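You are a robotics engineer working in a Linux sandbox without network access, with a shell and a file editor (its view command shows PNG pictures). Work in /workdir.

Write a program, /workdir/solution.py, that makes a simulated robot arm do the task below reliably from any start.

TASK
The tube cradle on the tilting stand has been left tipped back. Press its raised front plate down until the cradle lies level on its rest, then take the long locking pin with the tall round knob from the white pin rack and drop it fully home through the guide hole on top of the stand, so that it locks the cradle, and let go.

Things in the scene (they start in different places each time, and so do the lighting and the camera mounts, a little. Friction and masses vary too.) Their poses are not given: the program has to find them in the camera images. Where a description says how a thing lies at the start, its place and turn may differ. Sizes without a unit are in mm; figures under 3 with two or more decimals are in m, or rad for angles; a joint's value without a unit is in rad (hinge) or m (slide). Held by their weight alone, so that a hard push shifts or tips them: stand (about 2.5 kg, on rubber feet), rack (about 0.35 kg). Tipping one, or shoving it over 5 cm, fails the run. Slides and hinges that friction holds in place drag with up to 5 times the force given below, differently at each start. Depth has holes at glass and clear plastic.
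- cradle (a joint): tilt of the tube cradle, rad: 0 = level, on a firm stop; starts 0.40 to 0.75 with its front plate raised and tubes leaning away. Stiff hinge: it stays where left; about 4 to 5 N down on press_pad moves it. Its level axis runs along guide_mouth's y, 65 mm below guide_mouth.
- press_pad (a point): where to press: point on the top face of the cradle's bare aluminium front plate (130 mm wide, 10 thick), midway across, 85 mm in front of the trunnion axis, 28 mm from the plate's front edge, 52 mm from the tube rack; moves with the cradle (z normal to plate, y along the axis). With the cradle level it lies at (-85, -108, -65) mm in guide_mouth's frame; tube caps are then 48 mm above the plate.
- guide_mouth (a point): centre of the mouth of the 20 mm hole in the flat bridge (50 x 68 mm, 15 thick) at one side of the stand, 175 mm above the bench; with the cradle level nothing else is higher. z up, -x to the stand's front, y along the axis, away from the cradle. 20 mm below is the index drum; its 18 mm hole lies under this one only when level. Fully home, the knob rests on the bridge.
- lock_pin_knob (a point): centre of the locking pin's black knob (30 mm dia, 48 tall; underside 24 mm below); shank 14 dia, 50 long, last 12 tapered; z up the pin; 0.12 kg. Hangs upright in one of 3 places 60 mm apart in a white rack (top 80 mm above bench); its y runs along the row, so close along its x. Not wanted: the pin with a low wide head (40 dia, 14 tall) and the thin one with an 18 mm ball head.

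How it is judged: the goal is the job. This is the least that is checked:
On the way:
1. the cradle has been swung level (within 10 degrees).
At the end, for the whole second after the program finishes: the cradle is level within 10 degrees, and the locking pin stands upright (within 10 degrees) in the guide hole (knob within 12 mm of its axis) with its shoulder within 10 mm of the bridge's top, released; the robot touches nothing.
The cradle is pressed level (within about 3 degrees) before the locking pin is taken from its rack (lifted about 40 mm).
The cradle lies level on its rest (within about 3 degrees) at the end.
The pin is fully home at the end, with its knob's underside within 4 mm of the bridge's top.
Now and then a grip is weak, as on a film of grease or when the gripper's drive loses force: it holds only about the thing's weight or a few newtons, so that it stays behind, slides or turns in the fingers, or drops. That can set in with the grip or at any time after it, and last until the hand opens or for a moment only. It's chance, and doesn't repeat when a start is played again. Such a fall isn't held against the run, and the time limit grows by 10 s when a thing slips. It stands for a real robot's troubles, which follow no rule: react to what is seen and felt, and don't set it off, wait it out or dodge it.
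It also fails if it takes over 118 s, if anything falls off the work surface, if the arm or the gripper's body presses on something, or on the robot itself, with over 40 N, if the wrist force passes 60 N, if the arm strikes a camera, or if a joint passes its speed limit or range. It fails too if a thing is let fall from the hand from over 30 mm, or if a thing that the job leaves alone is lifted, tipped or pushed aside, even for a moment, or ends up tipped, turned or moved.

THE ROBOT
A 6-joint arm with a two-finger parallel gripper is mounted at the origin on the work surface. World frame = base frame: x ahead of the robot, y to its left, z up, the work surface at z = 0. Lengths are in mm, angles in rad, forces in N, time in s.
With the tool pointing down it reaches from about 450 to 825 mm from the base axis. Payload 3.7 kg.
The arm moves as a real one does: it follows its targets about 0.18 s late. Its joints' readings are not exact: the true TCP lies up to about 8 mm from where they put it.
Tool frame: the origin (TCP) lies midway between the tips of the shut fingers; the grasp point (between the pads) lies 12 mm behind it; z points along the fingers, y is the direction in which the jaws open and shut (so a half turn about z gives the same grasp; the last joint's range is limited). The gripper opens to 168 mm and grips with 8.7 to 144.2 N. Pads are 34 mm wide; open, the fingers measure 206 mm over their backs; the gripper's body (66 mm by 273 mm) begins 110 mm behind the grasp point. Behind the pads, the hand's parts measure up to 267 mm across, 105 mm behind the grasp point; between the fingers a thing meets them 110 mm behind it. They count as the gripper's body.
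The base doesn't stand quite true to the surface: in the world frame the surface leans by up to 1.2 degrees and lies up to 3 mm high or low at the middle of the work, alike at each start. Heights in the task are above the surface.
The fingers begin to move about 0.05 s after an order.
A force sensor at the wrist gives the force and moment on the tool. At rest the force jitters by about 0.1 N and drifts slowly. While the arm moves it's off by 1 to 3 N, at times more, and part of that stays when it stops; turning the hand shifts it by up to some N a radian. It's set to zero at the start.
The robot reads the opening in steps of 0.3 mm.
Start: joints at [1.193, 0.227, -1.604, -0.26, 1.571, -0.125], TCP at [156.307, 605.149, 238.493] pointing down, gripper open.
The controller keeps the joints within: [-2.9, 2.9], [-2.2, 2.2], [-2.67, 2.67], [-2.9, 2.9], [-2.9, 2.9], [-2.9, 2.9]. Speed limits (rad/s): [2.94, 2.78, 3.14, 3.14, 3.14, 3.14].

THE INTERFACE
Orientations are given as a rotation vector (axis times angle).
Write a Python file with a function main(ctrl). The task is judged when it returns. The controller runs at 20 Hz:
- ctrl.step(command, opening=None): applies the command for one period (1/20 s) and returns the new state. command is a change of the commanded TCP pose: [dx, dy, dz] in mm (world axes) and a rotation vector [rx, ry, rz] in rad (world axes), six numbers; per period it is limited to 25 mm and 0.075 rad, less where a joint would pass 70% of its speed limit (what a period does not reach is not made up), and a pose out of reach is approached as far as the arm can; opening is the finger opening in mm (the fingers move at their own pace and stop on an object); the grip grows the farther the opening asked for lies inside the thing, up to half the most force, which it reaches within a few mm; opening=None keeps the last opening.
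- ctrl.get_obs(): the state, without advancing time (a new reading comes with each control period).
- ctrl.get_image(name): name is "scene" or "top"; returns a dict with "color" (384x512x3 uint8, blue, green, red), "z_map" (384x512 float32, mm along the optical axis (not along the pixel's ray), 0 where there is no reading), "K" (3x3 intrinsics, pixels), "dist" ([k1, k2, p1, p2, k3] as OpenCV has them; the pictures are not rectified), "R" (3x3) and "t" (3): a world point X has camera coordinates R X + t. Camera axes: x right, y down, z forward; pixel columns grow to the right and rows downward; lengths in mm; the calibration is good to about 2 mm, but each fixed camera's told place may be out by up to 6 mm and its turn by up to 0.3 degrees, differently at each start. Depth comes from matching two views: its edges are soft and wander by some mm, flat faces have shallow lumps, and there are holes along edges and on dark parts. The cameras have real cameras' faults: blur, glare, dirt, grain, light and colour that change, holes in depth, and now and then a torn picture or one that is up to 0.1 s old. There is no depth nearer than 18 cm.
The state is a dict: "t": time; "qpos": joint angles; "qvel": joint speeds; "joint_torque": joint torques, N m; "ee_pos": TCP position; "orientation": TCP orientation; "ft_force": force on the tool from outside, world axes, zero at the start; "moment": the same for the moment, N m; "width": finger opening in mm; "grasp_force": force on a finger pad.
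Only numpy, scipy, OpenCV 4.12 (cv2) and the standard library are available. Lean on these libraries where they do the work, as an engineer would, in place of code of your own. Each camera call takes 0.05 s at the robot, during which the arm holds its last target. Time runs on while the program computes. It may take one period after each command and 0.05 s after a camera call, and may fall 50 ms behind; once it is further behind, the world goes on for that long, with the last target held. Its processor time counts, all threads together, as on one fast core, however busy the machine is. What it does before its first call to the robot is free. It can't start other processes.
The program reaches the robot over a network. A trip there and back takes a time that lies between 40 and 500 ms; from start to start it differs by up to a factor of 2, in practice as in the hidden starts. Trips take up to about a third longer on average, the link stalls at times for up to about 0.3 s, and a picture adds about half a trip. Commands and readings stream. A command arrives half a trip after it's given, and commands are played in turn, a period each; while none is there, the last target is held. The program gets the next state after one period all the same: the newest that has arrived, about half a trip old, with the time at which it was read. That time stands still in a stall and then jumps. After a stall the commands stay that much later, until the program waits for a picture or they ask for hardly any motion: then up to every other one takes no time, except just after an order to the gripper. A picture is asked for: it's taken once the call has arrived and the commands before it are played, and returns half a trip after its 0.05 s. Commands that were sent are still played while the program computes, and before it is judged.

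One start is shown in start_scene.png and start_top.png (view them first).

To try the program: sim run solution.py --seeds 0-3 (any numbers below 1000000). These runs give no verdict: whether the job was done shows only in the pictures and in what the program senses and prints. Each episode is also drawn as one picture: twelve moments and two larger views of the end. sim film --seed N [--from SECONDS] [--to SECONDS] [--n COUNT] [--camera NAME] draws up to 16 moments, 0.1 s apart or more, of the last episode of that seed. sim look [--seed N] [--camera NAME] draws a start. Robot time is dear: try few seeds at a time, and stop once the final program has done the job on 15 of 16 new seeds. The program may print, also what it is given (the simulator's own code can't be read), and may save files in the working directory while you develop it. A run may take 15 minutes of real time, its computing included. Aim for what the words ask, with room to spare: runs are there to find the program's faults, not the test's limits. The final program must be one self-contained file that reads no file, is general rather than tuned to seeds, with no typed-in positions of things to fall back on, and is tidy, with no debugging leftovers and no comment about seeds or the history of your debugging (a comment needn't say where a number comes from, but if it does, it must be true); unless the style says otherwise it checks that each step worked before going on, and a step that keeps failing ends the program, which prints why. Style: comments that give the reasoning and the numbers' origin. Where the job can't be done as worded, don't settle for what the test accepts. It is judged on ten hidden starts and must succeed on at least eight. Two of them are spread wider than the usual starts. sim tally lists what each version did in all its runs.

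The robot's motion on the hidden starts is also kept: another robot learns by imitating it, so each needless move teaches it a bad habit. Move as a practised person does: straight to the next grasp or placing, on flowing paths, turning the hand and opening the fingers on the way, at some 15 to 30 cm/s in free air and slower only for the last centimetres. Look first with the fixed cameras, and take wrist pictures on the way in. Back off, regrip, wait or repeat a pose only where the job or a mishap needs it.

View /workdir/start_scene.png

View /workdir/start_top.png

```bash
cd /workdir; ls -la; sim --help; nproc; python3 -c "import cv2,scipy,numpy;print(cv2.__version__,scipy.__version__,numpy.__version__)"; pip list 2>/dev/null
```

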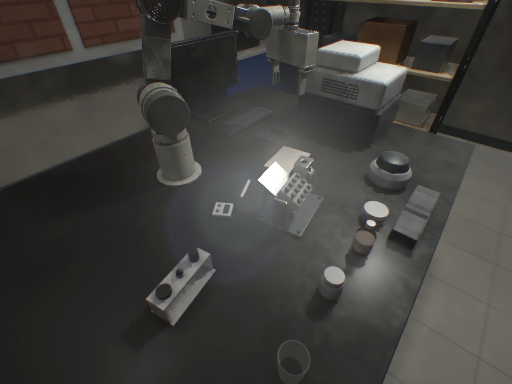

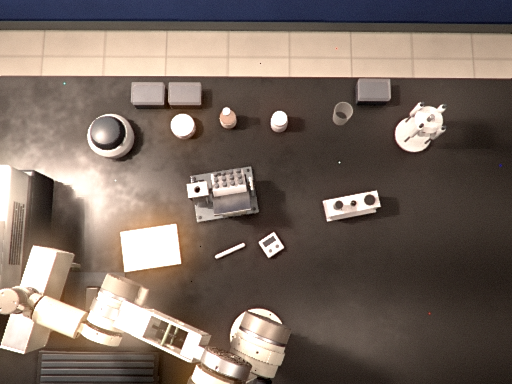

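```text
total 480
drwxr-xr-x  3 agent agent   4096 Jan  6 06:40 .
drwxr-xr-x 23 root  root    4096 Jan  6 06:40 ..
drwxr-xr-x  2 agent agent   4096 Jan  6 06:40 pics
-rw-r--r--  1 agent agent 182263 Jan  1  1970 start_scene.png
-rw-r--r--  1 agent agent 291691 Jan  1  1970 start_top.png
usage: sim [-h] {run,look,film,tally} ...

positional arguments:
  {run,look,film,tally}

options:
  -h, --help            show this help message and exit
4
4.12.0 1.16.1 2.3.5
```

```bash
cd /workdir; sim run --help; sim look --help; sim film --help; sim tally --help; ls pics; python3 -c "import matplotlib"
```

```text
usage: sim run [-h] [--seeds SEEDS] [--film] program

positional arguments:
  program

options:
  -h, --help     show this help message and exit
  --seeds SEEDS
  --film
usage: sim look [-h] [--seed SEED] [--camera CAMERA]

options:
  -h, --help       show this help message and exit
  --seed SEED
  --camera CAMERA
usage: sim film [-h] [--seed SEED] [--from START] [--to STOP] [--n N]
                [--camera CAMERA]

options:
  -h, --help       show this help message and exit
  --seed SEED
  --from START
  --to STOP
  --n N
  --camera CAMERA
usage: sim tally [-h] [program]

positional arguments:
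  program

options:
  -h, --help  show this help message and exit
Traceback (most recent call last):
  File "<string>", line 1, in <module>
    import matplotlib
ModuleNotFoundError: No module named 'matplotlib'
```

```bash
cd /workdir; mkdir -p data; cat > cap.py <<'E'
import numpy as np, pickle, time, os
def main(ctrl):
    o=ctrl.get_obs(); print(o)
    ims=[]
    for n in ["top","scene"]*2:
        im=ctrl.get_image(n); ims.append((n,im)); print(n,ctrl.get_obs()['t'], list(im.keys()))
    k=len(os.listdir('data'))
    pickle.dump((o,ims),open('data/cap_%d_%d.pkl'%(time.time()*1000,os.getpid()),'wb'))
    print(ims[0][1]['t'])
E
time sim run cap.py --seeds 0-7; ls data pics
```

```text
seed 0: ran (4.34 s, 0.15 s of it while the program computed)
  peaks (forces smoothed over 0.04 s; joint_speed as a share of its limit): {'wrist_N': 0.04, 'joint_speed': 0.0}
  printed:
    {'t': 0.0, 'qpos': array([ 1.19290702,  0.22722518, -1.60423152, -0.25952593,  1.57081891,
           -0.12510418]), 'qvel': array([ 8.40146549e-04, -3.26293773e-04, -1.90108640e-03, -8.05601992e-04,
           -1.12399623e-03, -7.17951703e-05]), 'joint_torque': array([-6.41536650e-01, -4.44048962e+01,  3.71750632e+01, -8.84579205e+00,
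           -7.19584131e-02,  2.73923313e-03]), 'ee_pos': array([156.22125314, 604.96125279, 237.97900468]), 'orientation': array([ 2.48330659e+00,  1.92335266e+00, -1.55175824e-03]), 'ft_force': array([0., 0., 0.]), 'moment': array([-2.76109733e-05, -3.88495216e-04,  2.35004796e-04]), 'grasp_force': 0.0, 'width': 167.929}
    top 0.5167 ['color', 'z_map', 'K', 'dist', 'R', 't']
    scene 1.3917 ['color', 'z_map', 'K', 'dist', 'R', 't']
    top 2.1 ['color', 'z_map', 'K', 'dist', 'R', 't']
    scene 2.775 ['color', 'z_map', 'K', 'dist', 'R', 't']
    [ -30.56670428  527.92685333 1745.81535914]
seed 1: ran (3.29 s)
  peaks (forces smoothed over 0.04 s; joint_speed as a share of its limit): {'wrist_N': 0.04, 'joint_speed': 0.0}
  printed:
    {'t': 0.0, 'qpos': array([ 1.19290893,  0.22722693, -1.60423418, -0.25952782,  1.57081945,
           -0.12509914]), 'qvel': array([-0.00024049,  0.00043548, -0.0016706 , -0.00022026,  0.00188308,
            0.00129172]), 'joint_torque': array([-6.39966241e-01, -4.44143924e+01,  3.71786474e+01, -8.84471659e+00,
           -6.39559547e-02,  6.58630740e-03]), 'ee_pos': array([156.21972577, 604.96106723, 237.97690907]), 'orientation': array([ 2.48330896e+00,  1.92334826e+00, -1.55557769e-03]), 'ft_force': array([0., 0., 0.]), 'moment': array([0.00450288, 0.00300175, 0.00169673]), 'grasp_force': 0.0, 'width': 167.929}
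    top 0.3333 ['color', 'z_map', 'K', 'dist', 'R', 't']
    scene 0.875 ['color', 'z_map', 'K', 'dist', 'R', 't']
    top 1.325 ['color', 'z_map', 'K', 'dist', 'R', 't']
    scene 1.8583 ['color', 'z_map', 'K', 'dist', 'R', 't']
    [  -5.96135093  524.29332242 1767.07608471]
seed 2: ran (3.28 s)
  peaks (forces smoothed over 0.04 s; joint_speed as a share of its limit): {'wrist_N': 0.04, 'joint_speed': 0.0}
  printed:
    {'t': 0.0, 'qpos': array([ 1.1929115 ,  0.22722699, -1.60423295, -0.2595261 ,  1.57081737,
           -0.12509761]), 'qvel': array([-0.00043536, -0.00054019,  0.00065757,  0.0004086 ,  0.00112589,
           -0.00122085]), 'joint_torque': array([-6.41510635e-01, -4.44207759e+01,  3.71747802e+01, -8.84593642e+00,
           -7.13013039e-02, -5.37400184e-03]), 'ee_pos': array([156.21875629, 604.96117571, 237.97714115]), 'orientation': array([ 2.48330632e+00,  1.92334828e+00, -1.55467247e-03]), 'ft_force': array([0., 0., 0.]), 'moment': array([-6.91243239e-05,  6.54170154e-04,  4.93305430e-04]), 'grasp_force': 0.0, 'width': 167.929}
    top 0.3417 ['color', 'z_map', 'K', 'dist', 'R', 't']
    scene 0.8 ['color', 'z_map', 'K', 'dist', 'R', 't']
    top 1.35 ['color', 'z_map', 'K', 'dist', 'R', 't']
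    scene 1.8333 ['color', 'z_map', 'K', 'dist', 'R', 't']
    [ -43.00788091  532.50219682 1770.66196228]
seed 3: ran (3.73 s)
  peaks (forces smoothed over 0.04 s; joint_speed as a share of its limit): {'wrist_N': 0.04, 'joint_speed': 0.0}
  printed:
    {'t': 0.0, 'qpos': array([ 1.19290965,  0.22722665, -1.60423486, -0.25952632,  1.57082201,
           -0.12510014]), 'qvel': array([-0.00069272,  0.00094079, -0.00016515,  0.00071967, -0.00012971,
           -0.00085388]), 'joint_torque': array([-6.47571777e-01, -4.44315008e+01,  3.71731487e+01, -8.83781184e+00,
           -6.78839779e-02, -1.19600564e-03]), 'ee_pos': array([156.21827794, 604.96080553, 237.97636643]), 'orientation': array([ 2.48330828e+00,  1.92335116e+00, -1.56020434e-03]), 'ft_force': array([0., 0., 0.]), 'moment': array([-0.00354487,  0.00055522,  0.00270234]), 'grasp_force': 0.0, 'width': 167.929}
    top 0.4083 ['color', 'z_map', 'K', 'dist', 'R', 't']
    scene 1.075 ['color', 'z_map', 'K', 'dist', 'R', 't']
    top 1.6417 ['color', 'z_map', 'K', 'dist', 'R', 't']
    scene 2.25 ['color', 'z_map', 'K', 'dist', 'R', 't']
    [ -20.93915569  506.53315809 1781.10807224]
seed 4: ran (3.73 s)
  peaks (forces smoothed over 0.04 s; joint_speed as a share of its limit): {'wrist_N': 0.04, 'joint_speed': 0.0}
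  printed:
    {'t': 0.0, 'qpos': array([ 1.19290938,  0.22722701, -1.60423349, -0.25952479,  1.57081984,
           -0.12510027]), 'qvel': array([-0.00011208,  0.00053005, -0.00078065, -0.00085276, -0.00054226,
            0.00029993]), 'joint_torque': array([-6.42773578e-01, -4.44263948e+01,  3.71731163e+01, -8.84306460e+00,
           -7.77777331e-02, -4.12036422e-03]), 'ee_pos': array([156.21908579, 604.96054816, 237.97653697]), 'orientation': array([ 2.48330673e+00,  1.92334968e+00, -1.55917439e-03]), 'ft_force': array([0., 0., 0.]), 'moment': array([ 0.00062883, -0.00117612,  0.00550369]), 'grasp_force': 0.0, 'width': 167.929}
    top 0.45 ['color', 'z_map', 'K', 'dist', 'R', 't']
    scene 1.025 ['color', 'z_map', 'K', 'dist', 'R', 't']
    top 1.5917 ['color', 'z_map', 'K', 'dist', 'R', 't']
    scene 2.225 ['color', 'z_map', 'K', 'dist', 'R', 't']
    [ -20.47305896  526.88173953 1770.02134346]
seed 5: ran (3.55 s)
  peaks (forces smoothed over 0.04 s; joint_speed as a share of its limit): {'wrist_N': 0.04, 'joint_speed': 0.0}
  printed:
    {'t': 0.0, 'qpos': array([ 1.19290979,  0.22722499, -1.60423399, -0.25952923,  1.57082021,
           -0.12510267]), 'qvel': array([ 4.83338711e-04,  1.80923931e-03, -1.09802075e-03, -1.54998008e-03,
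            6.60626457e-04, -9.63653178e-05]), 'joint_torque': array([-6.42057260e-01, -4.44396675e+01,  3.71658628e+01, -8.83972679e+00,
           -7.97213941e-02,  3.21401712e-03]), 'ee_pos': array([156.21922552, 604.96189936, 237.97854038]), 'orientation': array([ 2.48330668e+00,  1.92335522e+00, -1.55140337e-03]), 'ft_force': array([0., 0., 0.]), 'moment': array([-0.0052967 , -0.00186291, -0.00045188]), 'grasp_force': 0.0, 'width': 167.929}
    top 0.475 ['color', 'z_map', 'K', 'dist', 'R', 't']
    scene 1.0333 ['color', 'z_map', 'K', 'dist', 'R', 't']
    top 1.5583 ['color', 'z_map', 'K', 'dist', 'R', 't']
    scene 2.0833 ['color', 'z_map', 'K', 'dist', 'R', 't']
    [ -24.79498881  518.20829927 1760.33546375]
seed 6: ran (4.03 s)
  peaks (forces smoothed over 0.04 s; joint_speed as a share of its limit): {'wrist_N': 0.04, 'joint_speed': 0.0}
  printed:
    {'t': 0.0, 'qpos': array([ 1.19290685,  0.22722467, -1.60423406, -0.25952714,  1.57081674,
           -0.12509794]), 'qvel': array([-0.00078608,  0.00150732, -0.00022104, -0.00097615, -0.00032163,
            0.00041651]), 'joint_torque': array([-6.45025461e-01, -4.44271591e+01,  3.71743010e+01, -8.83627812e+00,
           -6.43706378e-02,  3.08075129e-03]), 'ee_pos': array([156.22177054, 604.96042508, 237.97821669]), 'orientation': array([ 2.48331095e+00,  1.92334330e+00, -1.55112367e-03]), 'ft_force': array([0., 0., 0.]), 'moment': array([ 0.00065513, -0.00354464,  0.00244416]), 'grasp_force': 0.0, 'width': 167.929}
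    top 0.4833 ['color', 'z_map', 'K', 'dist', 'R', 't']
    scene 0.95 ['color', 'z_map', 'K', 'dist', 'R', 't']
    top 1.825 ['color', 'z_map', 'K', 'dist', 'R', 't']
    scene 2.5167 ['color', 'z_map', 'K', 'dist', 'R', 't']
    [ -45.19485823  530.36905424 1762.14853038]
seed 7: ran (3.71 s)
  peaks (forces smoothed over 0.04 s; joint_speed as a share of its limit): {'wrist_N': 0.04, 'joint_speed': 0.0}
  printed:
    {'t': 0.0, 'qpos': array([ 1.19290755,  0.22722707, -1.60423446, -0.25952996,  1.57081986,
           -0.12510205]), 'qvel': array([-5.64438274e-04,  2.19039752e-04, -2.53598278e-04, -1.44904769e-05,
            1.47477325e-03, -9.75091456e-04]), 'joint_torque': array([-6.42961619e-01, -4.44189943e+01,  3.71684313e+01, -8.82937180e+00,
           -7.68502567e-02, -1.02285747e-02]), 'ee_pos': array([156.22064199, 604.96140818, 237.97715592]), 'orientation': array([ 2.48330845e+00,  1.92335092e+00, -1.55360050e-03]), 'ft_force': array([0., 0., 0.]), 'moment': array([ 0.00417709, -0.00145596, -0.00385672]), 'grasp_force': 0.0, 'width': 167.929}
    top 0.4417 ['color', 'z_map', 'K', 'dist', 'R', 't']
    scene 1.0833 ['color', 'z_map', 'K', 'dist', 'R', 't']
    top 1.65 ['color', 'z_map', 'K', 'dist', 'R', 't']
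    scene 2.2417 ['color', 'z_map', 'K', 'dist', 'R', 't']
    [ -24.11116671  525.31687371 1749.8322784 ]
8 run
data:
cap_1799217653612_902.pkl
cap_1799217654131_905.pkl
cap_1799217654679_906.pkl
cap_1799217655949_904.pkl
cap_1799217665250_1752.pkl
cap_1799217665561_1755.pkl
cap_1799217667562_1758.pkl
cap_1799217667986_1761.pkl

pics:

real	0m27.020s
user	0m0.037s
sys	0m0.004s
```

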